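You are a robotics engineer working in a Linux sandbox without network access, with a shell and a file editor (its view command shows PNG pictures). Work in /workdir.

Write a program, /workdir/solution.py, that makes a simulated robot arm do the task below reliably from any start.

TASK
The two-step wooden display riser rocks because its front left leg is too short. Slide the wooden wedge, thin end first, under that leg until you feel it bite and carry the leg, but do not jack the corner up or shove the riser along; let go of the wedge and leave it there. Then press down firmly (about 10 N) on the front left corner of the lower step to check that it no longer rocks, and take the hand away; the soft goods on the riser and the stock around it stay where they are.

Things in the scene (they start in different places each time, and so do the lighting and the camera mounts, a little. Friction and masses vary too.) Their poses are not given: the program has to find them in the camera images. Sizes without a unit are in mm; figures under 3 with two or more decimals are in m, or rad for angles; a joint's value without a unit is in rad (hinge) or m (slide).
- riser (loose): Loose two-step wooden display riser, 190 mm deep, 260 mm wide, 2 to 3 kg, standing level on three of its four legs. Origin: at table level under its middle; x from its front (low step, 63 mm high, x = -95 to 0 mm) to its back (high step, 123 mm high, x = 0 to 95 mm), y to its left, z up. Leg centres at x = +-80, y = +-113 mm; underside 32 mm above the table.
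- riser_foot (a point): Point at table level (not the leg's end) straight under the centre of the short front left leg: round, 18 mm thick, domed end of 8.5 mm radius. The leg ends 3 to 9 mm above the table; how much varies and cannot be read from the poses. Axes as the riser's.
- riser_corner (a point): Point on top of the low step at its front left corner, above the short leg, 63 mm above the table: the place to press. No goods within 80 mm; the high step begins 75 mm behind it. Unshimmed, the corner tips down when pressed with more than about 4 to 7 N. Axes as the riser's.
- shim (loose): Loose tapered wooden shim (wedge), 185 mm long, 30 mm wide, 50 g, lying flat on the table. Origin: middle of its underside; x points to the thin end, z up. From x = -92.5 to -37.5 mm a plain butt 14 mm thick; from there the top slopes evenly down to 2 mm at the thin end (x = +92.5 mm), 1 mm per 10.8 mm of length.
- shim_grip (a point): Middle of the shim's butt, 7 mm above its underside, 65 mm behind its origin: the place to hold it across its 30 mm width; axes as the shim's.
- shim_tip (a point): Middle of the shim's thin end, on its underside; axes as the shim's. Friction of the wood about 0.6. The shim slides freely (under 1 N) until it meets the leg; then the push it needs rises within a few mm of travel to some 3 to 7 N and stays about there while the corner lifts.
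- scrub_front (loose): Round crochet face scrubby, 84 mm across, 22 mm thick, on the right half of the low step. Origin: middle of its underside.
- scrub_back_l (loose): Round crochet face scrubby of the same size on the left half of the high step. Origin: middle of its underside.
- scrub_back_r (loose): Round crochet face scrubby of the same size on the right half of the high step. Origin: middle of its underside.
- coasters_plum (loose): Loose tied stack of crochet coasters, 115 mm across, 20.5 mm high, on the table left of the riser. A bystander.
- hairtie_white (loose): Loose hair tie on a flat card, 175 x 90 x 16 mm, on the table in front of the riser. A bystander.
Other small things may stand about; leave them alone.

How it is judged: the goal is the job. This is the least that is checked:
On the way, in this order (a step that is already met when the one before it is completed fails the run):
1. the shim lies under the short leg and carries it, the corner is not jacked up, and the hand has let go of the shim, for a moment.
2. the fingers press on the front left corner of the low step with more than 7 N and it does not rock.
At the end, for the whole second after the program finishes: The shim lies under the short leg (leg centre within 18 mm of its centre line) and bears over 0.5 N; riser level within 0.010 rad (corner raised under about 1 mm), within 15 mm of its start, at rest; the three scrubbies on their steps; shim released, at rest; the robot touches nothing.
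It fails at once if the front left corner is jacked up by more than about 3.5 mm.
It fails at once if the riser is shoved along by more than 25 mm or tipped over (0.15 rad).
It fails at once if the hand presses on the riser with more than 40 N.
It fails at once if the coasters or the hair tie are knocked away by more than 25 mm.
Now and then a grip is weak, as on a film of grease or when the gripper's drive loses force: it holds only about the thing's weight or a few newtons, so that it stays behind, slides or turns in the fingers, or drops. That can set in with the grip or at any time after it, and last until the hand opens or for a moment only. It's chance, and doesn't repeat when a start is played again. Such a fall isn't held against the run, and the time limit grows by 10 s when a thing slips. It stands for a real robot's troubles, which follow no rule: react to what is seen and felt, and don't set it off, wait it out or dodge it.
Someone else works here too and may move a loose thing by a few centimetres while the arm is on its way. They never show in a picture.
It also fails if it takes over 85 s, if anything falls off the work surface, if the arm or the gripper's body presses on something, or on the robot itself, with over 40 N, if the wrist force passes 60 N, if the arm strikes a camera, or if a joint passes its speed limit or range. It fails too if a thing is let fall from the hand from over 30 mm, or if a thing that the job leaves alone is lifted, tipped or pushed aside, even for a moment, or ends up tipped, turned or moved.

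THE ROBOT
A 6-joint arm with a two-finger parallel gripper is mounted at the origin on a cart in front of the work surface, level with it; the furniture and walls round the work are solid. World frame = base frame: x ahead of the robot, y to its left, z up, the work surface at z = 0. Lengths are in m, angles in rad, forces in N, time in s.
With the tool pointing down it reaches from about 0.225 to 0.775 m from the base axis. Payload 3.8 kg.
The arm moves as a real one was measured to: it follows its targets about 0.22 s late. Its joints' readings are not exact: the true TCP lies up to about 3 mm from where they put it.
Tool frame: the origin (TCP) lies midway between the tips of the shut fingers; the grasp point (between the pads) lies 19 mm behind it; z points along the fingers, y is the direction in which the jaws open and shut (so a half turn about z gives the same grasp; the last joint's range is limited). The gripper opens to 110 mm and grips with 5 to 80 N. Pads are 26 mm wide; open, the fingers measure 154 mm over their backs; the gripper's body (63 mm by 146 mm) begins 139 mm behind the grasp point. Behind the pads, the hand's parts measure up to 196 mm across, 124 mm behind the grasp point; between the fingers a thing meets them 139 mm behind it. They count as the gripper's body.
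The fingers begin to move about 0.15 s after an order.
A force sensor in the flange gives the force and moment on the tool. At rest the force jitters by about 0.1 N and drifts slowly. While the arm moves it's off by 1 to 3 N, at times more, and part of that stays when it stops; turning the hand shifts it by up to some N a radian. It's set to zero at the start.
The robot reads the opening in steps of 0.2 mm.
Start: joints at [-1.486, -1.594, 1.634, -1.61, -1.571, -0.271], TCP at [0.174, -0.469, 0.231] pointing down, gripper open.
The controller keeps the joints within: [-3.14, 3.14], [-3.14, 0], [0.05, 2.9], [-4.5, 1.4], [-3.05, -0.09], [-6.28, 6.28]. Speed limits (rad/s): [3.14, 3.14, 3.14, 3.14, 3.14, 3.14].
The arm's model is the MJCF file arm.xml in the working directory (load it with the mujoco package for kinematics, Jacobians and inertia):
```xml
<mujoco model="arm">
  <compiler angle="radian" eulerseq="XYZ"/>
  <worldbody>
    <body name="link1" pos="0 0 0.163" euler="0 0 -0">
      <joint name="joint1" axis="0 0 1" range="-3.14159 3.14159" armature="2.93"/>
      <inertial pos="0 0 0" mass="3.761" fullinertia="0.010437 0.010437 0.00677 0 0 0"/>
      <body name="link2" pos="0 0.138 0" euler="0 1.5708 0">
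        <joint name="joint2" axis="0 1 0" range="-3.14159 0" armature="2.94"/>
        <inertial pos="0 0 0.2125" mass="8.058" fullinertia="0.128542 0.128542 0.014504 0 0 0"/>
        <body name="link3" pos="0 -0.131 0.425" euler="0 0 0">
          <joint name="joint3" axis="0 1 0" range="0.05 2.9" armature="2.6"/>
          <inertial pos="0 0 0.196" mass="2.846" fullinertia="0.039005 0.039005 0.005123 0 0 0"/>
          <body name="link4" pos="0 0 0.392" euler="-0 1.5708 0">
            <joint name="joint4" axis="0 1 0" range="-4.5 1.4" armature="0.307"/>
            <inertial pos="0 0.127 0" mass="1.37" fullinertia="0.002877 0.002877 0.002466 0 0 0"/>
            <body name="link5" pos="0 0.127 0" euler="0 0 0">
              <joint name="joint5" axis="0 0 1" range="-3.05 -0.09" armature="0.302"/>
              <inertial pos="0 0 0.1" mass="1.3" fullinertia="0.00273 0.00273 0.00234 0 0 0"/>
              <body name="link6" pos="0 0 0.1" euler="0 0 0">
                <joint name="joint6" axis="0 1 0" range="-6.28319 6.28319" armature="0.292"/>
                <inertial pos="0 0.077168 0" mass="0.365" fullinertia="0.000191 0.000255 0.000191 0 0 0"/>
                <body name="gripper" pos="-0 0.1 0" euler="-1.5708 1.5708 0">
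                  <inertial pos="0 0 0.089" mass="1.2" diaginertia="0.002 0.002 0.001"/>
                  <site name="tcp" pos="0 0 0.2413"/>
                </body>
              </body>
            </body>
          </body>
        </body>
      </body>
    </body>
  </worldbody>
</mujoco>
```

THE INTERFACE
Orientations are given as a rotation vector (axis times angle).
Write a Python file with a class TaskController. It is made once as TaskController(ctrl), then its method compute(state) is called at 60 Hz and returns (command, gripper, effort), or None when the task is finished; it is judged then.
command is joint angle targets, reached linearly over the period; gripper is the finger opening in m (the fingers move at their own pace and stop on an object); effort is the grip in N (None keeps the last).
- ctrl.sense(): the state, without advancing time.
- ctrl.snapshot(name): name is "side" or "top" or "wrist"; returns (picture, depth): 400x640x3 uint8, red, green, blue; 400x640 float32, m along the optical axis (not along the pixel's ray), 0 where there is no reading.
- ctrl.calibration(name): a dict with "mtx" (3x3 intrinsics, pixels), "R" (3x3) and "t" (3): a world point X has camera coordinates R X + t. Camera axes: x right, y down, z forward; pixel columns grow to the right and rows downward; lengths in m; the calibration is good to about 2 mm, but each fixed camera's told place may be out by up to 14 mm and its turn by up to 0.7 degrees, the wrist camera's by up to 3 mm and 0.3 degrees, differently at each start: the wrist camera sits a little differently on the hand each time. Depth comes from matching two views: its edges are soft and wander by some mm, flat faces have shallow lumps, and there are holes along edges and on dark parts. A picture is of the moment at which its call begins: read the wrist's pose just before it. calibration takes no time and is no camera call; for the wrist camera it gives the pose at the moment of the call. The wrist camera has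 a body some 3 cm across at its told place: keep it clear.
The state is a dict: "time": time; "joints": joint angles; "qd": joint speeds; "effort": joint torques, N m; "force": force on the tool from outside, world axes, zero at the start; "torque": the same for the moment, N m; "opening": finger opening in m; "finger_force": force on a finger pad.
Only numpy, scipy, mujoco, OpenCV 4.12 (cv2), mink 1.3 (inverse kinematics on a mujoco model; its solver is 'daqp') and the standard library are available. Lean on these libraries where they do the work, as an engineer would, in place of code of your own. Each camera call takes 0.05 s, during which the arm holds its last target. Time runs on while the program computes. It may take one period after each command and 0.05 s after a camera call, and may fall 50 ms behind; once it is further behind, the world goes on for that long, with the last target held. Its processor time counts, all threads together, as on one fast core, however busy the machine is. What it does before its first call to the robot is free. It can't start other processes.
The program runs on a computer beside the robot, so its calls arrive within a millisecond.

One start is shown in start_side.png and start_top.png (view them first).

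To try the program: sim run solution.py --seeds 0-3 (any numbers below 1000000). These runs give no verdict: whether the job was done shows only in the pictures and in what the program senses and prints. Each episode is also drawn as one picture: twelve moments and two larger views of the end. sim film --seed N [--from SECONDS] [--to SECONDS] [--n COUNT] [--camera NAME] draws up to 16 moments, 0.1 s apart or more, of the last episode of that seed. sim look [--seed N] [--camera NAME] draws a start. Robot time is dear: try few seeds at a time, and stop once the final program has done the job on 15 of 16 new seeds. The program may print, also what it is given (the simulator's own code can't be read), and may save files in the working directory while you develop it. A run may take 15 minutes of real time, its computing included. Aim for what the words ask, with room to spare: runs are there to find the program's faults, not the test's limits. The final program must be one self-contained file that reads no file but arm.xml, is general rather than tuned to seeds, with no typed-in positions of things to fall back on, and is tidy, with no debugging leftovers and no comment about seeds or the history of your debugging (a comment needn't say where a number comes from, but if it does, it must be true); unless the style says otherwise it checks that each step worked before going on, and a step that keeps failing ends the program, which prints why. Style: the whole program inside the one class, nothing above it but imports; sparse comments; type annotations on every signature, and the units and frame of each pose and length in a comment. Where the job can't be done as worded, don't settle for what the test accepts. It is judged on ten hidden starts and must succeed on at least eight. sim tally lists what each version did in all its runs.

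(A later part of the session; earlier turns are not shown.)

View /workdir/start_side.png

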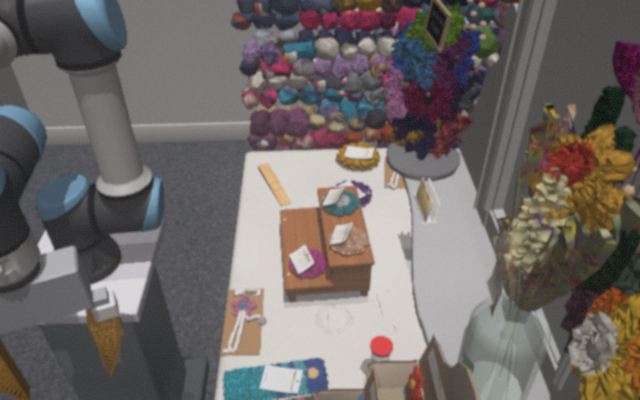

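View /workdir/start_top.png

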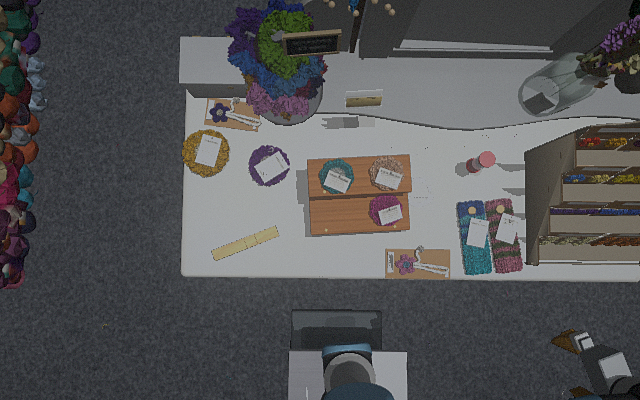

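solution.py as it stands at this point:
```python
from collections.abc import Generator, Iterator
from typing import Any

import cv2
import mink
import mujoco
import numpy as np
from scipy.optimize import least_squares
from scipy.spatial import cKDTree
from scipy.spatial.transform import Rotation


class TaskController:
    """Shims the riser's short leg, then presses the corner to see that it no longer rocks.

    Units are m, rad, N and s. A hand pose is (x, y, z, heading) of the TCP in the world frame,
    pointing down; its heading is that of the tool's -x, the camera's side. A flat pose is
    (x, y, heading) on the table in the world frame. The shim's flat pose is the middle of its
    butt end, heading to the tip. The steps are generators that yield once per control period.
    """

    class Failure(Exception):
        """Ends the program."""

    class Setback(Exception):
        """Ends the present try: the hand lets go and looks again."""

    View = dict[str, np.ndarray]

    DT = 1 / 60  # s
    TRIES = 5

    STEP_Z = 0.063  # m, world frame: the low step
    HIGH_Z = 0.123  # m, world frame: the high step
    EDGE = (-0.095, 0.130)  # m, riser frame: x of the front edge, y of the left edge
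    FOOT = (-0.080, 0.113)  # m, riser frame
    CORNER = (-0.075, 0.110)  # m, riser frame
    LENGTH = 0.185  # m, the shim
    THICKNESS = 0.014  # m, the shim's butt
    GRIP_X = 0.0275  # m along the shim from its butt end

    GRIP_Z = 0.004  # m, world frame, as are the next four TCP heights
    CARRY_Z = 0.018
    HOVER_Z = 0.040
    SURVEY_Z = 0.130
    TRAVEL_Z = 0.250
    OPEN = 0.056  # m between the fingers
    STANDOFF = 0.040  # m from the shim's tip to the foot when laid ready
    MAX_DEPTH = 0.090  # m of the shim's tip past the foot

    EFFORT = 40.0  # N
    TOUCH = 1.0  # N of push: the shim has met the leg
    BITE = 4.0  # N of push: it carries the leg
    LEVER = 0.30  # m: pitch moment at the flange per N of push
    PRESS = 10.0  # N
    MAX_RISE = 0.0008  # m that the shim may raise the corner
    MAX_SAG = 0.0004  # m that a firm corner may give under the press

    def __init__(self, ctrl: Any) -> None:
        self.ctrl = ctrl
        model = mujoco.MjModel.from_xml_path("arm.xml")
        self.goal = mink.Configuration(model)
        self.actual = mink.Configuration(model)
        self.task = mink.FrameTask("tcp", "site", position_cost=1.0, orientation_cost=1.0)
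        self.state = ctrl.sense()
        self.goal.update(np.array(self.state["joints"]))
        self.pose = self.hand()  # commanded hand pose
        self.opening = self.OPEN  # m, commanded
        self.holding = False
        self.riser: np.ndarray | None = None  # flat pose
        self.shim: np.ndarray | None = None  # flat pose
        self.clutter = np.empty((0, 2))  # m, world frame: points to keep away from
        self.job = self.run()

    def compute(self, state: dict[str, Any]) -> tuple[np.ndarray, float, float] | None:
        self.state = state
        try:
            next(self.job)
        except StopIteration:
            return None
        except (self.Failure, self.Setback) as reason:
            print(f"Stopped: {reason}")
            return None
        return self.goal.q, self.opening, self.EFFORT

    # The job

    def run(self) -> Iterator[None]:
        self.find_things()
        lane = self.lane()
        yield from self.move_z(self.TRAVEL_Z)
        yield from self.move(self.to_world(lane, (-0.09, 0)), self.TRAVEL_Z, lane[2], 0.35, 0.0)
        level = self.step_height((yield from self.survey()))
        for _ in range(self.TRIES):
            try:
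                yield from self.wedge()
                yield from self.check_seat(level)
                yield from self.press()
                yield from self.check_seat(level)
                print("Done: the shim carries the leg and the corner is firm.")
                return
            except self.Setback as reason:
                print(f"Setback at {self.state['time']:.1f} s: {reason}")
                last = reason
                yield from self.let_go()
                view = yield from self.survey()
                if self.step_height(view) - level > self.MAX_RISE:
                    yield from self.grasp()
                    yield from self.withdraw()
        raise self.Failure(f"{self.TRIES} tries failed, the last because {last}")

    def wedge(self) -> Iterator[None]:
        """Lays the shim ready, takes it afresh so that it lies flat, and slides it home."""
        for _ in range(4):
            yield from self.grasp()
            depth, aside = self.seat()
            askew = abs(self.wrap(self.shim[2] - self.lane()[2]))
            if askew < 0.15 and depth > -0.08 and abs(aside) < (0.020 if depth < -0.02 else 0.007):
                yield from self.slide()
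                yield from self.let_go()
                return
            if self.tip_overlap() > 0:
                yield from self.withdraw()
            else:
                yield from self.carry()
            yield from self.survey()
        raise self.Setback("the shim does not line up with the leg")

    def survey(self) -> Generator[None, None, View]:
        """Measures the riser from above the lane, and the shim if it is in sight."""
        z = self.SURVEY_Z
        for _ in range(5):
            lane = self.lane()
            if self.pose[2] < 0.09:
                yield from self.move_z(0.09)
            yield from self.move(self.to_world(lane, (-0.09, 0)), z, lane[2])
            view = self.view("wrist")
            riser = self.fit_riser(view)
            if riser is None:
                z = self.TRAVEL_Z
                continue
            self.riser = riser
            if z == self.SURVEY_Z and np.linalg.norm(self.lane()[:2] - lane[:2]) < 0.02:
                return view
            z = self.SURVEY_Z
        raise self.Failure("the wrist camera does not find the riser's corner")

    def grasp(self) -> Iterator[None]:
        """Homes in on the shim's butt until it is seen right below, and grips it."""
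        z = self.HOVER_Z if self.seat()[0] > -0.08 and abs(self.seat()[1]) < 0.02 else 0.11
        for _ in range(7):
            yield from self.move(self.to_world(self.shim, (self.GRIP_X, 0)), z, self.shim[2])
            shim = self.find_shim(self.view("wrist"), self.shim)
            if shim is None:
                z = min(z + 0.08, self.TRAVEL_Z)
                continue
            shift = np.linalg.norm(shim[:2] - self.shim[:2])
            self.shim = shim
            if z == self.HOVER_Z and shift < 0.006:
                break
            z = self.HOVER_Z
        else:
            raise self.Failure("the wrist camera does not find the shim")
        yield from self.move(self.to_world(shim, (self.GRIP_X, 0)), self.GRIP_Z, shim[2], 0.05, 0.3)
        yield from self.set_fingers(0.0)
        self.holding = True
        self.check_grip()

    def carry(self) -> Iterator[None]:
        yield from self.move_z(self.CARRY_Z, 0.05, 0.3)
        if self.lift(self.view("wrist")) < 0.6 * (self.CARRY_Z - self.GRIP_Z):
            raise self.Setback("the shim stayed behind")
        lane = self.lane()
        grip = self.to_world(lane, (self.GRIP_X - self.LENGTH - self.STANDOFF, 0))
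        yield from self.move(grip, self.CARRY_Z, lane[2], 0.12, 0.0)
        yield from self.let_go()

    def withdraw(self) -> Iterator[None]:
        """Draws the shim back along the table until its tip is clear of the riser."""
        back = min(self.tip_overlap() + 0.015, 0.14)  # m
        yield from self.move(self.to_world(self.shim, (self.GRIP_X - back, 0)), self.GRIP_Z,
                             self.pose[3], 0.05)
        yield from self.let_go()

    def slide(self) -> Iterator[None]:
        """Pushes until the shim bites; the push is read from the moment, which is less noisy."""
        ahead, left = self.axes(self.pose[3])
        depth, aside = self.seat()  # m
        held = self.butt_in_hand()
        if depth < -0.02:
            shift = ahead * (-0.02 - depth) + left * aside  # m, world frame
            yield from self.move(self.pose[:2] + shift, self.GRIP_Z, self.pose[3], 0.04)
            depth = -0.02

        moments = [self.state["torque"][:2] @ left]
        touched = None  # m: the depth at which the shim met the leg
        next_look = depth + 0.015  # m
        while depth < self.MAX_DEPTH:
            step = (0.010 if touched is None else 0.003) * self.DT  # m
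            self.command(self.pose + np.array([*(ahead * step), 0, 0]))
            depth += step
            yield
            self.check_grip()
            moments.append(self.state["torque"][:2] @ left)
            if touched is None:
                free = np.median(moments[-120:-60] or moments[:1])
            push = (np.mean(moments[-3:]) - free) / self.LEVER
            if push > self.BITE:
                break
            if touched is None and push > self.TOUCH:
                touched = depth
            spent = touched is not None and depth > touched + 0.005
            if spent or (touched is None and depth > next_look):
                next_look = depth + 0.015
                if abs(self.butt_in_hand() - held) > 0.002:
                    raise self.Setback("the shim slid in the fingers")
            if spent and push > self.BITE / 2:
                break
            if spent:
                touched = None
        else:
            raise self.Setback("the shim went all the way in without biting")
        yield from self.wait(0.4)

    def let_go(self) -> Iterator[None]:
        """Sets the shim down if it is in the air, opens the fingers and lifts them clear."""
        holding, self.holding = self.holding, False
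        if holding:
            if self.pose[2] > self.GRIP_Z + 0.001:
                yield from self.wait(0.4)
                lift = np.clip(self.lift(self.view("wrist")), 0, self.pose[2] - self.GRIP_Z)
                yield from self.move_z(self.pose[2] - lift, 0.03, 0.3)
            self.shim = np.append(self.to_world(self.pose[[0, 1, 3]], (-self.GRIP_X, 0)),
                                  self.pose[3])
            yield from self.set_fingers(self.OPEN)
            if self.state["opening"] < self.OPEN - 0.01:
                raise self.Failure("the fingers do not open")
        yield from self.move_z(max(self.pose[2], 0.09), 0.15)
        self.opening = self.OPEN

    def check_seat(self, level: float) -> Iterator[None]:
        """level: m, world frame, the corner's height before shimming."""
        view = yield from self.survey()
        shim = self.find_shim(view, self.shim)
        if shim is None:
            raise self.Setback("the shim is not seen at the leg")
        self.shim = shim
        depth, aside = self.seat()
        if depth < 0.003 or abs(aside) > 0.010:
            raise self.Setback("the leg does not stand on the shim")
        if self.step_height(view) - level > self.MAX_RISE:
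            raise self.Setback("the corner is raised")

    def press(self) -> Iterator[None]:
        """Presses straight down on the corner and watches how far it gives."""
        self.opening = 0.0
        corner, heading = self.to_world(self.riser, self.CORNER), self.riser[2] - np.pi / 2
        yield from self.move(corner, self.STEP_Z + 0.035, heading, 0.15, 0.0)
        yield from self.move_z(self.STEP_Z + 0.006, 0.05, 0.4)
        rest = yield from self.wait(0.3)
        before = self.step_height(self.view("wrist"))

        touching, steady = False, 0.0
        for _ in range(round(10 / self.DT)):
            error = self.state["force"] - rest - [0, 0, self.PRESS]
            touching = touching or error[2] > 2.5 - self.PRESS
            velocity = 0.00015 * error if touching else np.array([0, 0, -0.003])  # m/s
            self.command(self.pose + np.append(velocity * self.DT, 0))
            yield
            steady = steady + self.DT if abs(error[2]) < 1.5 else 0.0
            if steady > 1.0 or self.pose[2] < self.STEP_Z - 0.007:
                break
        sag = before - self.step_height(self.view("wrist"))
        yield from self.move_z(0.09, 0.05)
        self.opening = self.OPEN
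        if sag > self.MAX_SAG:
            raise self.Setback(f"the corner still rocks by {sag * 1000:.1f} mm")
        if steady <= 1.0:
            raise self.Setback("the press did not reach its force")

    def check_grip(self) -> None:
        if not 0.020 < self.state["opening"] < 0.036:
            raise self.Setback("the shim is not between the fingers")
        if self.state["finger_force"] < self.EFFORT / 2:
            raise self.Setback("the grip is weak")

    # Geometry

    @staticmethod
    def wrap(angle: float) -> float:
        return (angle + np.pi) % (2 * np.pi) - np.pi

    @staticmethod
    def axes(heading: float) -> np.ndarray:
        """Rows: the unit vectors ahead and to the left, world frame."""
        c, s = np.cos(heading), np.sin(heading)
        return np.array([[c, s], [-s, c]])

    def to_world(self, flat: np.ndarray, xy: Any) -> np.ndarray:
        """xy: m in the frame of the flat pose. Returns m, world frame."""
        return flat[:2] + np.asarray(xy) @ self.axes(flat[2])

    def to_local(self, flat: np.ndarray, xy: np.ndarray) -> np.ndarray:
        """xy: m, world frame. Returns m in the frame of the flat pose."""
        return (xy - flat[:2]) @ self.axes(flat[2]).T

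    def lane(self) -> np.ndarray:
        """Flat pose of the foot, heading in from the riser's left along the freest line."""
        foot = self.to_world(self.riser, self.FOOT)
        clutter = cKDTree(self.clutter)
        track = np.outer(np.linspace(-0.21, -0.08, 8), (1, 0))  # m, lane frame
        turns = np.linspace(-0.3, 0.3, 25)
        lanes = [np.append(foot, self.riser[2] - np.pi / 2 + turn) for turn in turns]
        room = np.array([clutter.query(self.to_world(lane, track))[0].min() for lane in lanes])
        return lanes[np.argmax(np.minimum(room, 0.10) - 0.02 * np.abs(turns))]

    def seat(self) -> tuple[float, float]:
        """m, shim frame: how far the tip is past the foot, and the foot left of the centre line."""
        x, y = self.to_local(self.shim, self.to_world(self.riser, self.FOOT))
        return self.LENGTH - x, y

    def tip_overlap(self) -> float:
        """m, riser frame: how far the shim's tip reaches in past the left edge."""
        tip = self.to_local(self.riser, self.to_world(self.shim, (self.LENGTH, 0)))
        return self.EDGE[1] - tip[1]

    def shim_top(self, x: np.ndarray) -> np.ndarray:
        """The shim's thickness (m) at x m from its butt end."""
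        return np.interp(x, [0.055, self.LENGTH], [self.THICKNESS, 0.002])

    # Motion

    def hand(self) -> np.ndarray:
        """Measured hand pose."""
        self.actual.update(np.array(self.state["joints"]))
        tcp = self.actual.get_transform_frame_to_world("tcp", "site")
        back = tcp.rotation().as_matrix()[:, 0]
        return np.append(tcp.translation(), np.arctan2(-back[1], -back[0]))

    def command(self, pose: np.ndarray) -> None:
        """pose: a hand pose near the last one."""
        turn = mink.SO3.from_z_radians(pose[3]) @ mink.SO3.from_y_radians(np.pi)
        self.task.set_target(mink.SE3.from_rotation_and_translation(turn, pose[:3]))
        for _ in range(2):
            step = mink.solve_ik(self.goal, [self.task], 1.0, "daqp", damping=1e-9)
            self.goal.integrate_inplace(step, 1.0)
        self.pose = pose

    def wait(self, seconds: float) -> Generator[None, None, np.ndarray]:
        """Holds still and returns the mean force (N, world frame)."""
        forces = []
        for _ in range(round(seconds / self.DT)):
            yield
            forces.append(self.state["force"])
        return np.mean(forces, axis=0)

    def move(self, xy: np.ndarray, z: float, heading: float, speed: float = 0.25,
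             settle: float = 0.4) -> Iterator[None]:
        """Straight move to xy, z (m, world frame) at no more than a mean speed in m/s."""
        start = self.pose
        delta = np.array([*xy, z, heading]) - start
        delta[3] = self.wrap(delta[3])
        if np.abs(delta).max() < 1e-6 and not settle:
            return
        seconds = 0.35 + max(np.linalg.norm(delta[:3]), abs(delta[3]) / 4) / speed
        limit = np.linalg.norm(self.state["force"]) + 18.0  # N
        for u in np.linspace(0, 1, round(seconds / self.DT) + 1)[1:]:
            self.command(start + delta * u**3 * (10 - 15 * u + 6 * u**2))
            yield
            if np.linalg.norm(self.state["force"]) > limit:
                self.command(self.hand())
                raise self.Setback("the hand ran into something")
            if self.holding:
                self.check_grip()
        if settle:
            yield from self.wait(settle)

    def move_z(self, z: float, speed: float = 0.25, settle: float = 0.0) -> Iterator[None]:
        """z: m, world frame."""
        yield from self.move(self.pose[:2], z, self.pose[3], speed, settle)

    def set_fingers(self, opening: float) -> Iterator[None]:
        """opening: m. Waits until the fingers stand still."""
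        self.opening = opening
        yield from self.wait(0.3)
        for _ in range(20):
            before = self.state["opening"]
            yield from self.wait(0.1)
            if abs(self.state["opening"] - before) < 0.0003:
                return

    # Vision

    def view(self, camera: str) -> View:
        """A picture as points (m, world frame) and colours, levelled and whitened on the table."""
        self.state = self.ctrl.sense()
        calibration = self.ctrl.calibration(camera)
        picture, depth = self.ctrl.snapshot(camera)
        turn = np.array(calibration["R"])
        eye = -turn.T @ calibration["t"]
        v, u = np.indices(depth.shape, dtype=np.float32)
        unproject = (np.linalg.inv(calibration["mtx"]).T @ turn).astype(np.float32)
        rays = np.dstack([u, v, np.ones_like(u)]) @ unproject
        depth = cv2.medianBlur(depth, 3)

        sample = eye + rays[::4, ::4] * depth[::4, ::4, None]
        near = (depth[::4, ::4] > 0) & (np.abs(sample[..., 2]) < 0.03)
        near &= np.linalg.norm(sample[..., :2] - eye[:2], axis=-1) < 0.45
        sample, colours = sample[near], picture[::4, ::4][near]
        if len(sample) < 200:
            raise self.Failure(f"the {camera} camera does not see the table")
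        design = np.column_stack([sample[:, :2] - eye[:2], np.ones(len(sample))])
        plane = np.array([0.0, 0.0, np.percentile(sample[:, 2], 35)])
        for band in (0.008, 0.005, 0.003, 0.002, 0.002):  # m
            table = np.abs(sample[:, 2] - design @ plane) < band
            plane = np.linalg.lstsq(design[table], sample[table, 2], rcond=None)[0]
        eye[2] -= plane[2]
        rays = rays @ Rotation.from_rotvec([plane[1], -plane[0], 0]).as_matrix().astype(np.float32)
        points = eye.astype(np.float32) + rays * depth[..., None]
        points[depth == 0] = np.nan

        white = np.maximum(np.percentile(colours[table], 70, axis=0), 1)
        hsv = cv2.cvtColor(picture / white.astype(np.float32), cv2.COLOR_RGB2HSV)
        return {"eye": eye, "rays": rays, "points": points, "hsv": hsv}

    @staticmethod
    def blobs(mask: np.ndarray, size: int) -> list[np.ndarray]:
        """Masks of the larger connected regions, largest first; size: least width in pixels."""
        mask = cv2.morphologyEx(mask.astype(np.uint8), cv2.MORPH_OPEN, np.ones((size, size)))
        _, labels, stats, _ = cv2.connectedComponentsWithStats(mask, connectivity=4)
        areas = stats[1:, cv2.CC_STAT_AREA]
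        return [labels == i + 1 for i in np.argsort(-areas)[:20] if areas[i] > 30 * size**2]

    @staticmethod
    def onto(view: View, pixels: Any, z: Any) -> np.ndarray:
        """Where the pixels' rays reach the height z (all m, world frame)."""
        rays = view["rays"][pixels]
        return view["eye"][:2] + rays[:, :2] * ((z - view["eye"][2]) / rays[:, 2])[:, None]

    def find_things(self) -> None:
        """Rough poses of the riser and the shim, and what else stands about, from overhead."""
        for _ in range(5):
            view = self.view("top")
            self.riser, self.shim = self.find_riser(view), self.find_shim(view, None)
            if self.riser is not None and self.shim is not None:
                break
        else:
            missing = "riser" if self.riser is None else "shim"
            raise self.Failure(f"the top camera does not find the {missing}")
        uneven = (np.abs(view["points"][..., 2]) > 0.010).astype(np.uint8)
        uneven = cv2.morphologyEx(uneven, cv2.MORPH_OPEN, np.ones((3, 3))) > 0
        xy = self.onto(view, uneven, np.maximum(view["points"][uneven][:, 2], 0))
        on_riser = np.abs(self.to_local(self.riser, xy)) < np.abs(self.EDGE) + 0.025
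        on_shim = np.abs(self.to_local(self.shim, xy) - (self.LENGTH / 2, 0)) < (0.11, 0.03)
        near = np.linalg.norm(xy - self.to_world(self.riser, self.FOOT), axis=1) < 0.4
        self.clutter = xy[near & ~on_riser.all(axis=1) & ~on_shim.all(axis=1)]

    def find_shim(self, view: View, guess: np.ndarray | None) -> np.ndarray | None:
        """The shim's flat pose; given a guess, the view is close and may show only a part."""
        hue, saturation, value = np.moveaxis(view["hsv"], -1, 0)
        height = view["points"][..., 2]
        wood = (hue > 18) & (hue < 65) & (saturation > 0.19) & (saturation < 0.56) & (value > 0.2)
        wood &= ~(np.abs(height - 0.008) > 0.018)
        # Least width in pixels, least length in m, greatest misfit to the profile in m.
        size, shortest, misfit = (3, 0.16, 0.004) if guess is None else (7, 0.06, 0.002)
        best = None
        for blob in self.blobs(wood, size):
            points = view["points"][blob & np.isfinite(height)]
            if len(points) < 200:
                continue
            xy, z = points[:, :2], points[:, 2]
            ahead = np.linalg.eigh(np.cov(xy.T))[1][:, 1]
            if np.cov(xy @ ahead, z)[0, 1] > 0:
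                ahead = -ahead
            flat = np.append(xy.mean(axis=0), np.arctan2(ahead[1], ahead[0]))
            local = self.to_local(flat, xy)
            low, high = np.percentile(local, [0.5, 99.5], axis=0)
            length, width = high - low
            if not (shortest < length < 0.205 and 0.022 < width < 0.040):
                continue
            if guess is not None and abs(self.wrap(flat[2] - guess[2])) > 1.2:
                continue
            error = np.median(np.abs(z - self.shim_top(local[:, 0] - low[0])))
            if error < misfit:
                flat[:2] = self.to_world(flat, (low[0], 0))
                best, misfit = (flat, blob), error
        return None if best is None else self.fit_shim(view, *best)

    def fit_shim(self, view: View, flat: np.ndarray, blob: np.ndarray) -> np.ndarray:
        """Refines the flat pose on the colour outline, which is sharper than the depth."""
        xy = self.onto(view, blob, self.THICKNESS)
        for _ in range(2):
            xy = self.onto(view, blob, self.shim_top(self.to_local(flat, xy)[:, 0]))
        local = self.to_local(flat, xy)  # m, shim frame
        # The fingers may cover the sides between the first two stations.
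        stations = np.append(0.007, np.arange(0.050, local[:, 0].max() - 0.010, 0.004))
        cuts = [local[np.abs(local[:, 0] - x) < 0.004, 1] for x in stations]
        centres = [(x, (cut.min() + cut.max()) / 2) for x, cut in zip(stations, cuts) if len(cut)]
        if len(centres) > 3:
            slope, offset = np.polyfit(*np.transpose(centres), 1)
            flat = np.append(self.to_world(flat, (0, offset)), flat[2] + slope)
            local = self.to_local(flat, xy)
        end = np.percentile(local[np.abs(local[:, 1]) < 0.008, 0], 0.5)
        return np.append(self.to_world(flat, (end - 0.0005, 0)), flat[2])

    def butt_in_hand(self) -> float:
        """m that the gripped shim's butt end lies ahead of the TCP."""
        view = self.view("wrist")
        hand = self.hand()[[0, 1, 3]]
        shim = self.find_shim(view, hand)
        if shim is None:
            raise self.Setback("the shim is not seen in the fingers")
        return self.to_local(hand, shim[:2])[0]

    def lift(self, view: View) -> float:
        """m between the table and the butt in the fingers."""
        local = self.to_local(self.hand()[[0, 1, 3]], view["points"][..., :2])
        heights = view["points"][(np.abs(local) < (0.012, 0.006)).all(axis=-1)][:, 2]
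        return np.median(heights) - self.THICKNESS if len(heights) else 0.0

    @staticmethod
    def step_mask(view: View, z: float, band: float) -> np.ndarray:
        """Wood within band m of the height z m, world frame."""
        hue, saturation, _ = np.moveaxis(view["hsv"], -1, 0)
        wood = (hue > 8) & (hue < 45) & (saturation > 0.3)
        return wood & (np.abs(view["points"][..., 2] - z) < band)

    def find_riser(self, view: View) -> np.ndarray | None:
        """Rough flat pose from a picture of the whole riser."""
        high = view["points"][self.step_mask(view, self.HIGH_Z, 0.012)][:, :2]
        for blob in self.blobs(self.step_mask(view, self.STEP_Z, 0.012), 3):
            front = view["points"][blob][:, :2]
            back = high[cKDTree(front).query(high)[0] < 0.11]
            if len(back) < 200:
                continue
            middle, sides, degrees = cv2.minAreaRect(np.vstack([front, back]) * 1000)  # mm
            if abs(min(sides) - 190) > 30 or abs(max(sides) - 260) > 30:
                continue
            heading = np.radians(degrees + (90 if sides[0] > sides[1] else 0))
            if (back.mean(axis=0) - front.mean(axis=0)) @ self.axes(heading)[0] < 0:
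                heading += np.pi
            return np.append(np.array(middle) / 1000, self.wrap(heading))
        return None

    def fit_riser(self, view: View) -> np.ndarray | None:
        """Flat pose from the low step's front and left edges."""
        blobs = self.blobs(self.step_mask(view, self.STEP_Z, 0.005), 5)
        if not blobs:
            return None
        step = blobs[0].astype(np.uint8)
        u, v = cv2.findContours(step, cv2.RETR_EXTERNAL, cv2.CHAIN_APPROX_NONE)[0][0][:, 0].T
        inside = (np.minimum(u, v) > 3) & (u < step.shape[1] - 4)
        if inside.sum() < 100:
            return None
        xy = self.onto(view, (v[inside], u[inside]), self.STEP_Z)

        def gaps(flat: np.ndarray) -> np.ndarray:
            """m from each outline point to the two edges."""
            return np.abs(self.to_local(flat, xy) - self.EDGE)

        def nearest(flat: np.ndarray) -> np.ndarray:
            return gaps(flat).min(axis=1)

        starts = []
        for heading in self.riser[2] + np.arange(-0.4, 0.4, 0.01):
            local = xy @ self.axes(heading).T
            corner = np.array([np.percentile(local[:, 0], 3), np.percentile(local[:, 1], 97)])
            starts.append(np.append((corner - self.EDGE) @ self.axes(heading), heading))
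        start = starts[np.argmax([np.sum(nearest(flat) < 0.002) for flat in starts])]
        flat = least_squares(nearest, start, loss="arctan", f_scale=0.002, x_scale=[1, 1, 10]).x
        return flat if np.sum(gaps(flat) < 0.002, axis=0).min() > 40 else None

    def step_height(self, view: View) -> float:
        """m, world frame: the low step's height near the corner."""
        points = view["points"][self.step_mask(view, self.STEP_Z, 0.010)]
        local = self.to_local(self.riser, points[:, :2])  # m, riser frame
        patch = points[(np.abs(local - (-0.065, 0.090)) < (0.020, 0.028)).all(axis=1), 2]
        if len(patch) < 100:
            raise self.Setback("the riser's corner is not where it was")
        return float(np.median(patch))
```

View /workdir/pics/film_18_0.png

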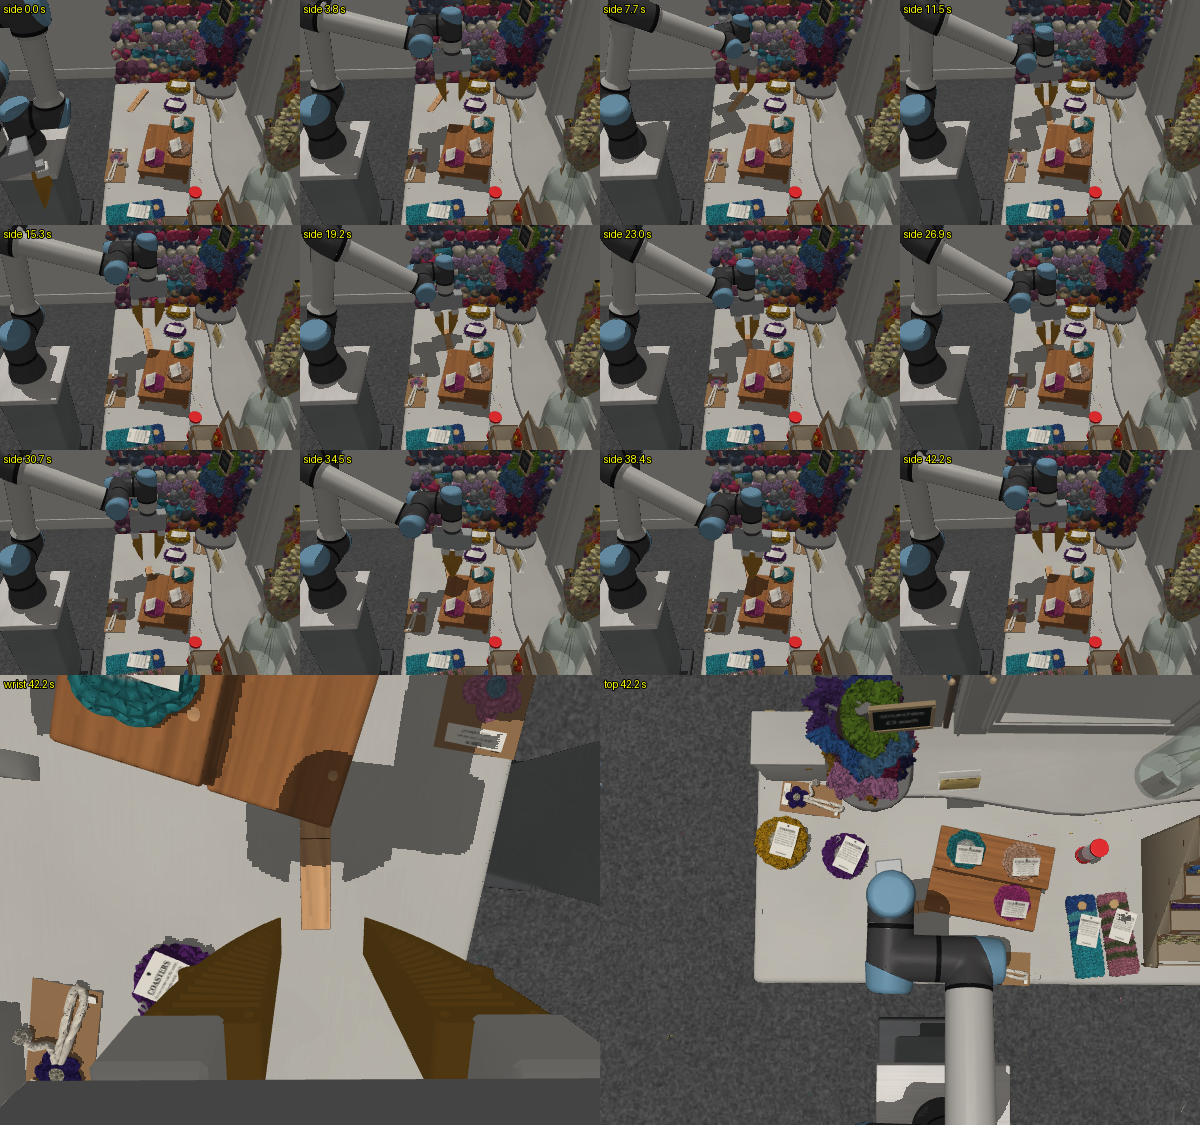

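```bash
cd /workdir; python - <<'E'
s=open('solution.py').read()
def rep(a,b):
    global s
    assert s.count(a)==1,a
    s=s.replace(a,b)
a=s.index("        for _ in range(self.TRIES):");b=s.index("    def wedge(")
s=s[:a]+'''        setback = None
        for _ in range(self.TRIES):
            try:
                if setback:
                    yield from self.recover(level)
                yield from self.wedge()
                yield from self.check_seat(level)
                yield from self.press()
                yield from self.check_seat(level)
                print("Done: the shim carries the leg and the corner is firm.")
                return
            except self.Setback as reason:
                setback = reason
                print(f"Setback at {self.state['time']:.1f} s: {setback}")
        yield from self.let_go()
        raise self.Failure(f"{self.TRIES} tries failed, the last because {setback}")

    def recover(self, level: float) -> Iterator[None]:
        """level: m, world frame, the corner's height before shimming."""
        yield from self.let_go()
        view = yield from self.survey()
        if self.step_height(view) - level > self.MAX_RISE:
            yield from self.grasp()
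            yield from self.withdraw()

'''+s[b:]
rep("CARRY_Z = 0.018","CARRY_Z = 0.010  # low enough for the fingers to straddle a shim that drops")
rep("MAX_DEPTH = 0.090","MAX_DEPTH = 0.094")
rep("MAX_SAG = 0.0004","MAX_SAG = 0.0005")
rep("0.00015 * error","0.00025 * error")
rep("abs(error[2]) < 1.5","abs(error[2]) < 1.2")
rep("""            if self.pose[2] < 0.09:
                yield from self.move_z(0.09)
""","")
rep("Measures the riser from above the lane, and the shim if it is in sight.","Measures the riser from above the lane and returns the view.")
rep("min(self.tip_overlap() + 0.015, 0.14)","min(1.2 * self.tip_overlap() + 0.025, 0.14)")
rep("""            if self.pose[2] > self.GRIP_Z + 0.001:
                yield from self.wait(0.4)
                lift = np.clip(self.lift(self.view("wrist")), 0, self.pose[2] - self.GRIP_Z)
                yield from self.move_z(self.pose[2] - lift, 0.03, 0.3)
""","""            if self.pose[2] > self.GRIP_Z + 0.001:
                yield from self.wait(0.4)
                lift = np.clip(self.lift(), 0, self.pose[2] - self.GRIP_Z)
                yield from self.move_z(self.pose[2] - lift, 0.02, 0.3)
""")
rep('if self.lift(self.view("wrist")) < 0.6','if self.lift() < 0.5')
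rep('''    def lift(self, view: View) -> float:
        """m between the table and the butt in the fingers."""
''','''    def lift(self) -> float:
        """m between the table and the butt in the fingers, 0 if they are empty."""
        if self.state["opening"] < 0.020:
            return 0.0
        view = self.view("wrist")
''')
rep("""        yield from self.move_z(max(self.pose[2], 0.09), 0.15)
""","""        yield from self.move_z(max(self.pose[2], self.CLEAR_Z), 0.15)
""")
rep("self.move_z(0.09, 0.05)","self.move_z(self.CLEAR_Z, 0.05)")
rep("    SURVEY_Z =","    CLEAR_Z = 0.090\n    SURVEY_Z =")
rep("the next four TCP","the next five TCP")
rep("""        yield from self.move(self.to_world(lane, (-0.09, 0)), self.TRAVEL_Z, lane[2], 0.35, 0.0)""","""        yield from self.move(self.to_world(lane, self.LOOKOUT), self.TRAVEL_Z, lane[2], 0.35, 0.0)""")
rep("self.to_world(lane, (-0.09, 0)), z","self.to_world(lane, self.LOOKOUT), z")
rep("    OPEN = 0.056","    LOOKOUT = (-0.090, 0.0)  # m, lane frame: the TCP's place for a survey\n    OPEN = 0.056")
open('solution.py','w').write(s)
E
cat > dev/fault.py <<'E'

Dbg=TaskController
class TaskController(Dbg):
    """fault injection: fingers secretly loosened, or wrong beliefs"""
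    def __init__(s,c): super().__init__(c);s.loose=False;s.done=set();s.t0=None;s.phase=''
    def once(s,k):
        if k in FAULTS and k not in s.done: s.done.add(k);s.note('FAULT '+k);return True
    def compute(s,st):
        if s.loose and s.opening>0.01: s.loose=False
        if s.loose: st=dict(st,opening=.0275,finger_force=40.)
        if s.phase and st['time']-s.t0>(4.5 if s.phase=='slide' else 1.5) and s.once('slip_'+s.phase): s.loose=True
        r=super().compute(st)
        return (r[0],.033,r[2]) if r is not None and s.loose else r
    def check_grip(s):
        if not s.loose: super().check_grip()
    def carry(s):
        s.phase='carry';s.t0=s.state['time']
        try: yield from super().carry()
        finally: s.phase=''
    def slide(s):
        s.phase='slide';s.t0=s.state['time'];s.BITE,s.TOUCH=4.,1.
        if s.once('aside'): s.riser=s.riser+[.012,0,0]
        if s.once('miss'): s.riser=s.riser-[.028,0,0]
        if s.once('short'):
            yield from s.move(s.pose[:2]+s.axes(s.pose[3])[0]*.05,s.GRIP_Z,s.pose[3],.03);s.phase='';return
        try: yield from super().slide()
        finally: s.phase=''
        if s.once('over'): yield from s.move(s.pose[:2]+s.axes(s.pose[3])[0]*.013,s.GRIP_Z,s.pose[3],.01)
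E
r(){ (cat solution.py dev/tail.py dev/fault.py; echo "FAULTS=$1") > dev/f$2.py; sim run dev/f$2.py --seeds $2 | grep -v drawn; }
r "['slip_carry','slip_slide']" 6; r "['miss']" 2; r "['short']" 0; r "['over']" 1
```

```text
seed 6: ran (62.49 s, 0.09 s of it while the program computed)
  peaks (forces smoothed over 0.04 s; joint_speed as a share of its limit): {'wrist_N': 9.34, 'joint_speed': 0.52}
  printed:
    Setback at 34.5 s: the shim slid in the fingers
    Done: the shim carries the leg and the corner is firm.
    4s h 62.43 foot [505.  31.] seat -208.4 24.3 | 10s FAULT slip_carry | 29s seat -40.1 -0.2 turn 0.16 | 33s FAULT slip_slide | 35s slid push 0.1 butt -27.4,-27.3,-27.2,-39.3 | 37s h 62.46 foot [505.1  30.9] seat 25.2 -0.4 | 41s seat 11.7 -0.2 turn 0.16 | 48s slid push 5.0 butt -28.0,-28.0,-28.0,-28.7,-28.8 | 51s h 62.66 foot [505.3  30.8] seat 72.5 0.8 | 53s h 62.60 F[ 0.7 -0.   0.4] | 59s h 62.37 F[-0.2  0.2  9.8] | 61s h 62.63 foot [505.   30.8] seat 72.9 0.5
1 run
seed 2: ran (79.94 s, 0.12 s of it while the program computed)
  peaks (forces smoothed over 0.04 s; joint_speed as a share of its limit): {'wrist_N': 9.69, 'joint_speed': 0.54}; upsets: ['shim was moved 19 mm at 4.6 s']
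  printed:
    Setback at 31.5 s: the shim went all the way in without biting
    Done: the shim carries the leg and the corner is firm.
    4s h 62.63 foot [507.   34.9] seat -160.0 65.1 | 18s FAULT miss | 18s seat -41.0 -27.7 turn 0.15 | 32s slid push 0.1 butt -27.5,-27.5,-27.5,-27.6,-27.6,-27.6,-27.6,-27.6 | 35s h 62.62 foot [507.   34.9] seat 95.2 28.0 | 58s seat -40.1 0.4 turn 0.14 | 67s slid push 4.4 butt -27.5,-27.4,-27.5,-27.5,-27.6 | 70s h 62.86 foot [507.1  34.9] seat 49.0 -0.1 | 72s h 62.79 F[-0.3 -0.7  1.1] | 76s h 62.65 F[-1.6 -0.8 10.5] | 78s h 62.93 foot [507.   34.8] seat 48.2 -0.4
1 run
seed 0: ran (60.02 s, 0.07 s of it while the program computed)
  peaks (forces smoothed over 0.04 s; joint_speed as a share of its limit): {'wrist_N': 9.49, 'joint_speed': 0.51}
  printed:
    Setback at 36.4 s: the corner still rocks by 3.4 mm
    Done: the shim carries the leg and the corner is firm.
    4s h 62.50 foot [526.2  32.2] seat -115.8 159.4 | 18s FAULT short | 23s h 62.47 foot [526.1  32.1] seat 10.0 -1.6 | 26s h 62.42 F[ 2.5 -1.2  0.7] | 35s h 59.02 F[ 2.  -1.  10.2] | 38s h 62.47 foot [526.2  32.3] seat 10.2 -1.6 | 41s seat 10.8 -1.0 turn 0.31 | 47s slid push 4.9 butt -27.3,-27.3,-27.4,-28.1 | 49s h 62.68 foot [526.3  32.1] seat 60.7 -0.9 | 52s h 62.63 F[ 2.9 -1.   0.3] | 56s h 62.43 F[ 2.3 -0.7  9.7] | 59s h 62.70 foot [526.3  32.3] seat 60.3 -0.4
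1 run
seed 1: ran (60.41 s, 0.06 s of it while the program computed)
  peaks (forces smoothed over 0.04 s; joint_speed as a share of its limit): {'wrist_N': 12.58, 'joint_speed': 0.54}
  printed:
    Setback at 29.1 s: the corner is raised
    Setback at 34.2 s: the grip is weak
    Done: the shim carries the leg and the corner is firm.
    4s h 62.38 foot [482.1  91.4] seat -108.7 -21.1 | 17s seat -39.6 1.3 turn -0.01 | 25s slid push 4.4 butt -26.8,-26.7,-27.1,-27.4 | 25s FAULT over | 29s h 63.25 foot [481.6  89.9] seat 39.1 -1.5 | 30s h 63.27 foot [481.7  90.1] seat 39.3 -1.3 | 37s h 62.33 foot [481.8  90.6] seat -20.8 -1.0 | 41s seat -14.4 -3.6 turn -0.04 | 46s slid push 4.8 butt -27.5,-27.5,-27.5 | 49s h 62.57 foot [481.7  90.8] seat 29.0 -4.6 | 51s h 62.46 F[0.3 0.  1.1] | 57s h 62.31 F[-0.5 -0.  10.8] | 59s h 62.54 foot [481.8  90.6] seat 28.3 -4.3
1 run
```

```bash
cd /workdir; python - <<'E'
s=open('solution.py').read()
def rep(a,b):
    global s
    assert s.count(a)==1,a
    s=s.replace(a,b)
rep('''                yield from self.press()
                yield from self.check_seat(level)
                print("Done: the shim carries the leg and the corner is firm.")
''','''                sag = yield from self.press()
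                rise = yield from self.check_seat(level)
                print(f"Done: the leg stands {abs(self.seat()[1]) * 1000:.1f} mm off the shim's "
                      f"centre line; the corner rose {rise * 1000:.2f} mm and gave "
                      f"{sag * 1000:.2f} mm under the press.")
''')
rep('''    def check_seat(self, level: float) -> Iterator[None]:
        """level: m, world frame, the corner's height before shimming."""''','''    def check_seat(self, level: float) -> Generator[None, None, float]:
        """Returns the corner's rise (m) above level, its height before (m, world frame)."""''')
rep('''        if self.step_height(view) - level > self.MAX_RISE:
            raise self.Setback("the corner is raised")
''','''        rise = self.step_height(view) - level
        if rise > self.MAX_RISE:
            raise self.Setback("the corner is raised")
        return rise
''')
rep('''    def press(self) -> Iterator[None]:
        """Presses straight down on the corner and watches how far it gives."""''','''    def press(self) -> Generator[None, None, float]:
        """Presses straight down on the corner and returns how far it gave (m)."""''')
rep('''did not reach its force")
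''','''did not reach its force")
        return sag
''')
rep("level = self.step_height((yield from self.survey()))","level = self.step_height((yield from self.survey()))  # m, world frame")
rep("        z = self.SURVEY_Z\n        for _ in range(5)","        z = self.SURVEY_Z  # m, world frame\n        for _ in range(5)")
rep("""        z = self.HOVER_Z if self.seat()[0] > -0.08 and abs(self.seat()[1]) < 0.02 else 0.11
""","""        depth, aside = self.seat()  # m, shim frame
        z = self.HOVER_Z if depth > -0.08 and abs(aside) < 0.02 else 0.11  # m, world frame
""")
rep("shift = np.linalg.norm(shim[:2] - self.shim[:2])","shift = np.linalg.norm(shim[:2] - self.shim[:2])  # m")
s=s.replace("depth, aside = self.seat()  # m\n","depth, aside = self.seat()\n").replace("depth, aside = self.seat()\n","depth, aside = self.seat()  # m, shim frame\n")
rep("held = self.butt_in_hand()","held = self.butt_in_hand()  # m ahead of the TCP")
rep("""        grip = self.to_world(lane, (self.GRIP_X - self.LENGTH - self.STANDOFF, 0))
        yield from self.move(grip, self""","""        grip = (self.GRIP_X - self.LENGTH - self.STANDOFF, 0)  # m, lane frame
        yield from self.move(self.to_world(lane, grip), self""")
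rep("""        corner, heading = self.to_world(self.riser, self.CORNER), self.riser[2] - np.pi / 2
        yield from self.move(corner, self.STEP_Z + 0.035, heading, 0.15, 0.0)""","""        corner = self.to_world(self.riser, self.CORNER)  # m, world frame
        yield from self.move(corner, self.STEP_Z + 0.035, self.riser[2] - np.pi / 2, 0.15, 0.0)""")
rep('''before = self.step_height(self.view("wrist"))''','''before = self.step_height(self.view("wrist"))  # m, world frame''')
rep("error = self.state[\"force\"] - rest - [0, 0, self.PRESS]","error = self.state[\"force\"] - rest - [0, 0, self.PRESS]  # N, world frame")
rep("foot = self.to_world(self.riser, self.FOOT)\n","foot = self.to_world(self.riser, self.FOOT)  # m, world frame\n")
rep("eye = -turn.T @ calibration[\"t\"]","eye = -turn.T @ calibration[\"t\"]  # m, world frame")
rep("xy, z = points[:, :2], points[:, 2]","xy, z = points[:, :2], points[:, 2]  # m, world frame")
rep("local = self.to_local(flat, xy)\n            low","local = self.to_local(flat, xy)  # m, shim frame\n            low")
rep("xy = self.onto(view, blob, self.THICKNESS)","xy = self.onto(view, blob, self.THICKNESS)  # m, world frame")
rep("xy = self.onto(view, (v[inside], u[inside]), self.STEP_Z)","xy = self.onto(view, (v[inside], u[inside]), self.STEP_Z)  # m, world frame")
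rep("front = view[\"points\"][blob][:, :2]","front = view[\"points\"][blob][:, :2]  # m, world frame")
rep("moments = [self.state[\"torque\"][:2] @ left]","moments = [self.state[\"torque\"][:2] @ left]  # N m")
open('solution.py','w').write(s)
E
awk 'length>100' solution.py; sim run solution.py --seeds 100-107
```

```text
seed 100: ran (42.98 s)
  peaks (forces smoothed over 0.04 s; joint_speed as a share of its limit): {'wrist_N': 9.57, 'joint_speed': 0.51}
  printed:
    Done: the leg stands 0.6 mm off the shim's centre line; the corner rose 0.20 mm and gave 0.17 mm under the press.
seed 101: ran (38.48 s)
  peaks (forces smoothed over 0.04 s; joint_speed as a share of its limit): {'wrist_N': 9.44, 'joint_speed': 0.52}
  printed:
    Done: the leg stands 0.8 mm off the shim's centre line; the corner rose 0.20 mm and gave 0.15 mm under the press.
seed 102: ran (40.87 s)
  peaks (forces smoothed over 0.04 s; joint_speed as a share of its limit): {'wrist_N': 9.05, 'joint_speed': 0.55}; upsets: ['shim was moved 26 mm at 3.5 s']
  printed:
    Done: the leg stands 0.7 mm off the shim's centre line; the corner rose 0.21 mm and gave 0.15 mm under the press.
seed 103: ran (42.2 s)
  peaks (forces smoothed over 0.04 s; joint_speed as a share of its limit): {'wrist_N': 9.73, 'joint_speed': 0.51}; upsets: ['shim was moved 18 mm at 4.2 s']
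  printed:
    Done: the leg stands 0.1 mm off the shim's centre line; the corner rose 0.16 mm and gave 0.24 mm under the press.
seed 104: ran (38.92 s)
  peaks (forces smoothed over 0.04 s; joint_speed as a share of its limit): {'wrist_N': 10.01, 'joint_speed': 0.52}
  printed:
    Done: the leg stands 1.4 mm off the shim's centre line; the corner rose 0.18 mm and gave 0.16 mm under the press.
seed 105: ran (38.68 s)
  peaks (forces smoothed over 0.04 s; joint_speed as a share of its limit): {'wrist_N': 9.49, 'joint_speed': 0.57}; upsets: ['shim was moved 29 mm at 3.7 s']
  printed:
    Done: the leg stands 0.0 mm off the shim's centre line; the corner rose 0.20 mm and gave 0.17 mm under the press.
seed 106: ran (42.92 s)
  peaks (forces smoothed over 0.04 s; joint_speed as a share of its limit): {'wrist_N': 9.6, 'joint_speed': 0.5}
  printed:
    Done: the leg stands 0.0 mm off the shim's centre line; the corner rose 0.21 mm and gave 0.15 mm under the press.
seed 107: ran (39.22 s)
  peaks (forces smoothed over 0.04 s; joint_speed as a share of its limit): {'wrist_N': 9.52, 'joint_speed': 0.52}
  printed:
    Done: the leg stands 0.0 mm off the shim's centre line; the corner rose 0.23 mm and gave 0.18 mm under the press.
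seed 100 drawn, picture: /workdir/pics/film_30_100.png
seed 101 drawn, picture: /workdir/pics/film_30_101.png
seed 102 drawn, picture: /workdir/pics/film_30_102.png
seed 103 drawn, picture: /workdir/pics/film_30_103.png
seed 104 drawn, picture: /workdir/pics/film_30_104.png
seed 105 drawn, picture: /workdir/pics/film_30_105.png
seed 106 drawn, picture: /workdir/pics/film_30_106.png
seed 107 drawn, picture: /workdir/pics/film_30_107.png
8 run
```

```bash
cd /workdir; sim run solution.py --seeds 108-115 | grep -v drawn; sim tally | tail -15; python - <<'E'
import cv2,glob,numpy as np
o=[]
for s in range(100,116):
    im=cv2.imread(sorted(glob.glob(f'pics/film_*_{s}.png'))[-1])
    t=cv2.resize(np.hstack([im[675:1125,100:500],im[750:1050,730:1130].repeat(1,0) if False else im[675:1125,730:1180]]),None,fx=.57,fy=.57,interpolation=cv2.INTER_AREA);cv2.putText(t,str(s),(5,250),0,.6,(0,0,255),2);o.append(t)
cv2.imwrite('dev/a.png',np.vstack([np.hstack(o[i:i+4]) for i in range(0,16,4)]))
E
```

View /workdir/dev/a.png

```text
seed 108: ran (37.73 s)
  peaks (forces smoothed over 0.04 s; joint_speed as a share of its limit): {'wrist_N': 9.8, 'joint_speed': 0.52}; upsets: ['shim was moved 27 mm at 3.5 s']
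  printed:
    Done: the leg stands 1.0 mm off the shim's centre line; the corner rose 0.15 mm and gave 0.17 mm under the press.
seed 109: ran (39.6 s)
  peaks (forces smoothed over 0.04 s; joint_speed as a share of its limit): {'wrist_N': 9.72, 'joint_speed': 0.53}
  printed:
    Done: the leg stands 0.5 mm off the shim's centre line; the corner rose 0.23 mm and gave 0.14 mm under the press.
seed 110: ran (37.78 s)
  peaks (forces smoothed over 0.04 s; joint_speed as a share of its limit): {'wrist_N': 9.28, 'joint_speed': 0.55}
  printed:
    Done: the leg stands 0.5 mm off the shim's centre line; the corner rose 0.19 mm and gave 0.18 mm under the press.
seed 111: ran (42.47 s)
  peaks (forces smoothed over 0.04 s; joint_speed as a share of its limit): {'wrist_N': 9.61, 'joint_speed': 0.52}
  printed:
    Done: the leg stands 0.6 mm off the shim's centre line; the corner rose 0.17 mm and gave 0.20 mm under the press.
seed 112: ran (36.65 s)
  peaks (forces smoothed over 0.04 s; joint_speed as a share of its limit): {'wrist_N': 9.42, 'joint_speed': 0.56}
  printed:
    Done: the leg stands 0.7 mm off the shim's centre line; the corner rose 0.19 mm and gave 0.20 mm under the press.
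seed 113: ran (45.88 s)
  peaks (forces smoothed over 0.04 s; joint_speed as a share of its limit): {'wrist_N': 8.91, 'joint_speed': 0.53}
  printed:
    Setback at 21.3 s: the grip is weak
    Done: the leg stands 1.0 mm off the shim's centre line; the corner rose 0.19 mm and gave 0.14 mm under the press.
seed 114: ran (40.62 s)
  peaks (forces smoothed over 0.04 s; joint_speed as a share of its limit): {'wrist_N': 9.42, 'joint_speed': 0.51}
  printed:
    Done: the leg stands 0.5 mm off the shim's centre line; the corner rose 0.15 mm and gave 0.15 mm under the press.
seed 115: ran (37.22 s)
  peaks (forces smoothed over 0.04 s; joint_speed as a share of its limit): {'wrist_N': 9.42, 'joint_speed': 0.53}
  printed:
    Done: the leg stands 1.3 mm off the shim's centre line; the corner rose 0.24 mm and gave 0.18 mm under the press.
8 run
version 1, dev/cap.py: 6 runs, on seeds 0-5; peak wrist force 0 N, highest fall 0 mm, largest shift of a thing to be left alone 0 mm
version 2, dev/ex1.py: 2 runs, on seeds 0-1; peak wrist force 1 N, highest fall 0 mm, largest shift of a thing to be left alone 0 mm
version 3, dev/ex2.py: 3 runs, on seeds 2-4; peak wrist force 60 N, highest fall 14 mm, largest shift of a thing to be left alone 73 mm
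version 4, dev/ex3.py: 2 runs, on seeds 5-6; peak wrist force 14 N, highest fall 0 mm, largest shift of a thing to be left alone 2 mm
version 5, dev/ex3.py: 1 runs, on seeds 7; peak wrist force 14 N, highest fall 0 mm, largest shift of a thing to be left alone 0 mm
version 6, dev/dbg.py: 4 runs, on seeds 0-3; peak wrist force 10 N, highest fall 0 mm, largest shift of a thing to be left alone 0 mm
version 7, dev/f6.py: 1 runs, on seeds 6; peak wrist force 9 N, highest fall 1 mm, largest shift of a thing to be left alone 0 mm
version 8, dev/f2.py: 1 runs, on seeds 2; peak wrist force 10 N, highest fall 0 mm, largest shift of a thing to be left alone 0 mm
version 9, dev/f0.py: 1 runs, on seeds 0; peak wrist force 10 N, highest fall 0 mm, largest shift of a thing to be left alone 0 mm
version 10, dev/f1.py: 1 runs, on seeds 1; peak wrist force 13 N, highest fall 0 mm, largest shift of a thing to be left alone 0 mm
version 11, solution.py as it stands: 16 runs, on seeds 100-115; peak wrist force 10 N, highest fall 0 mm, largest shift of a thing to be left alone 0 mm
```

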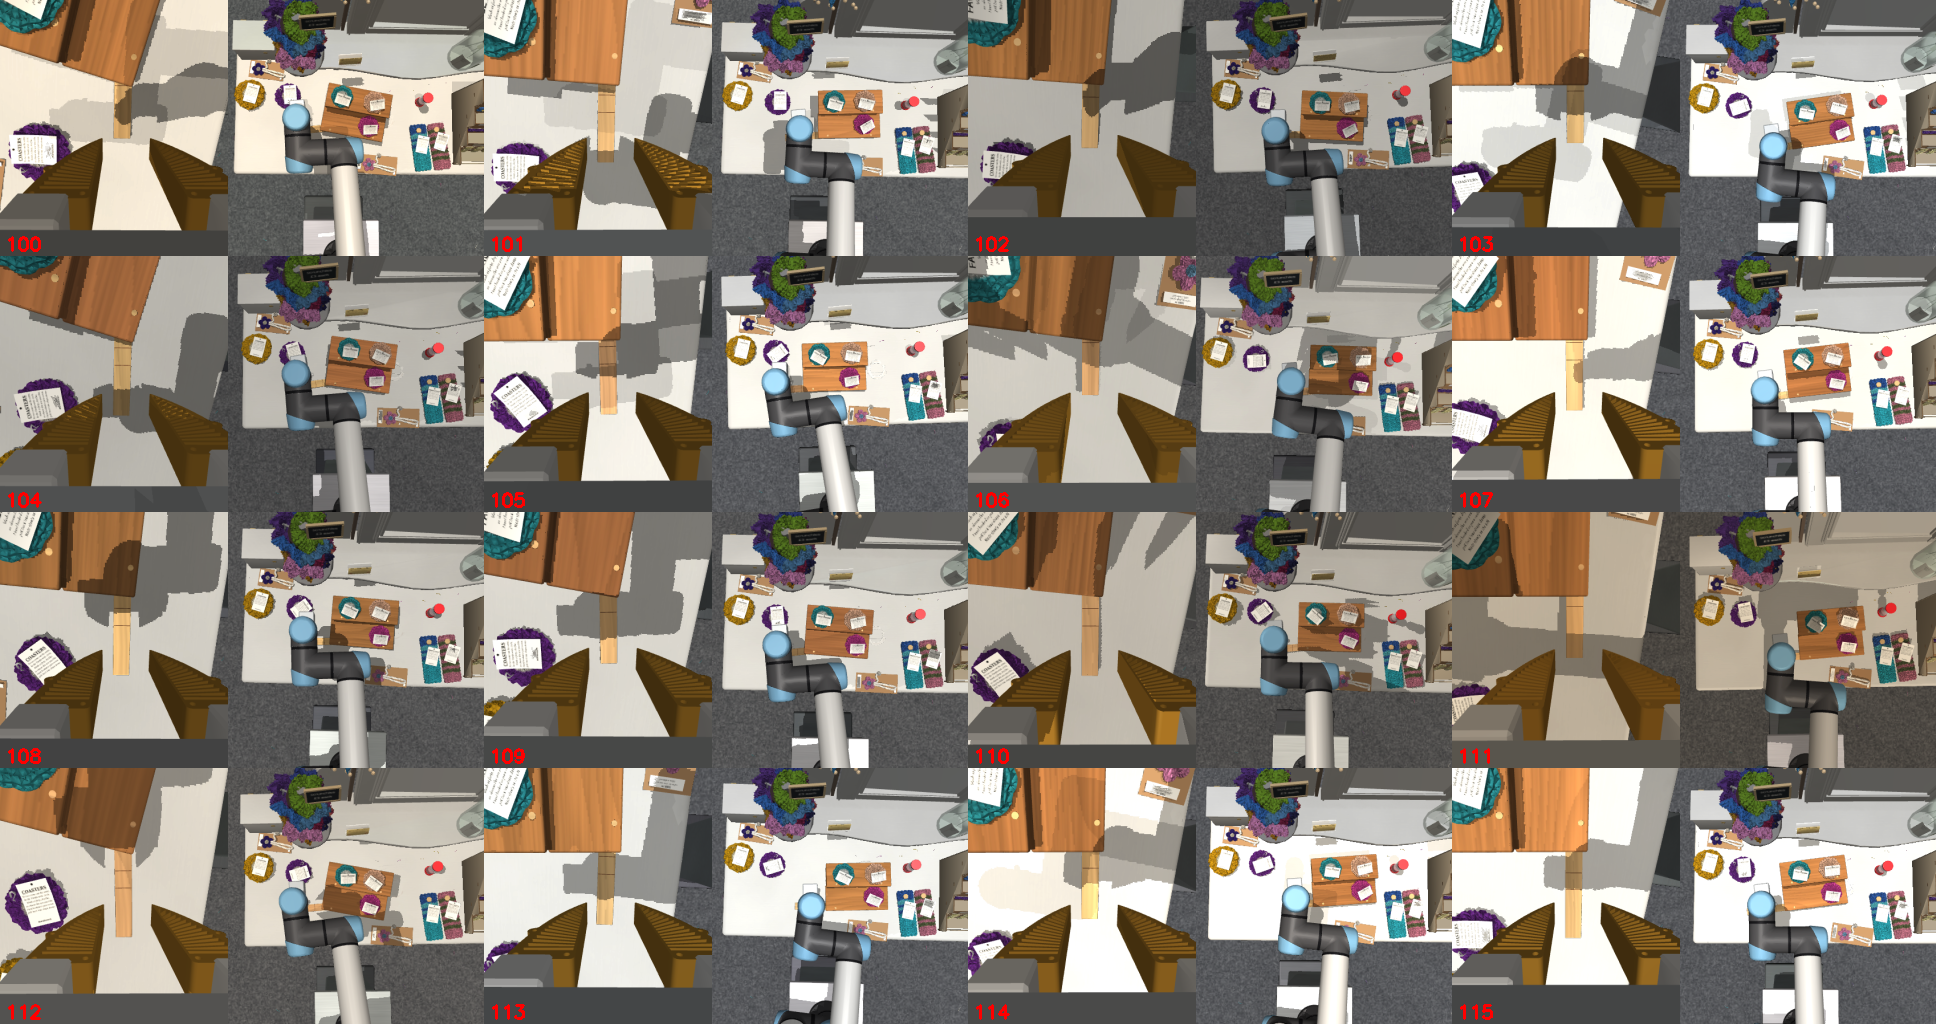

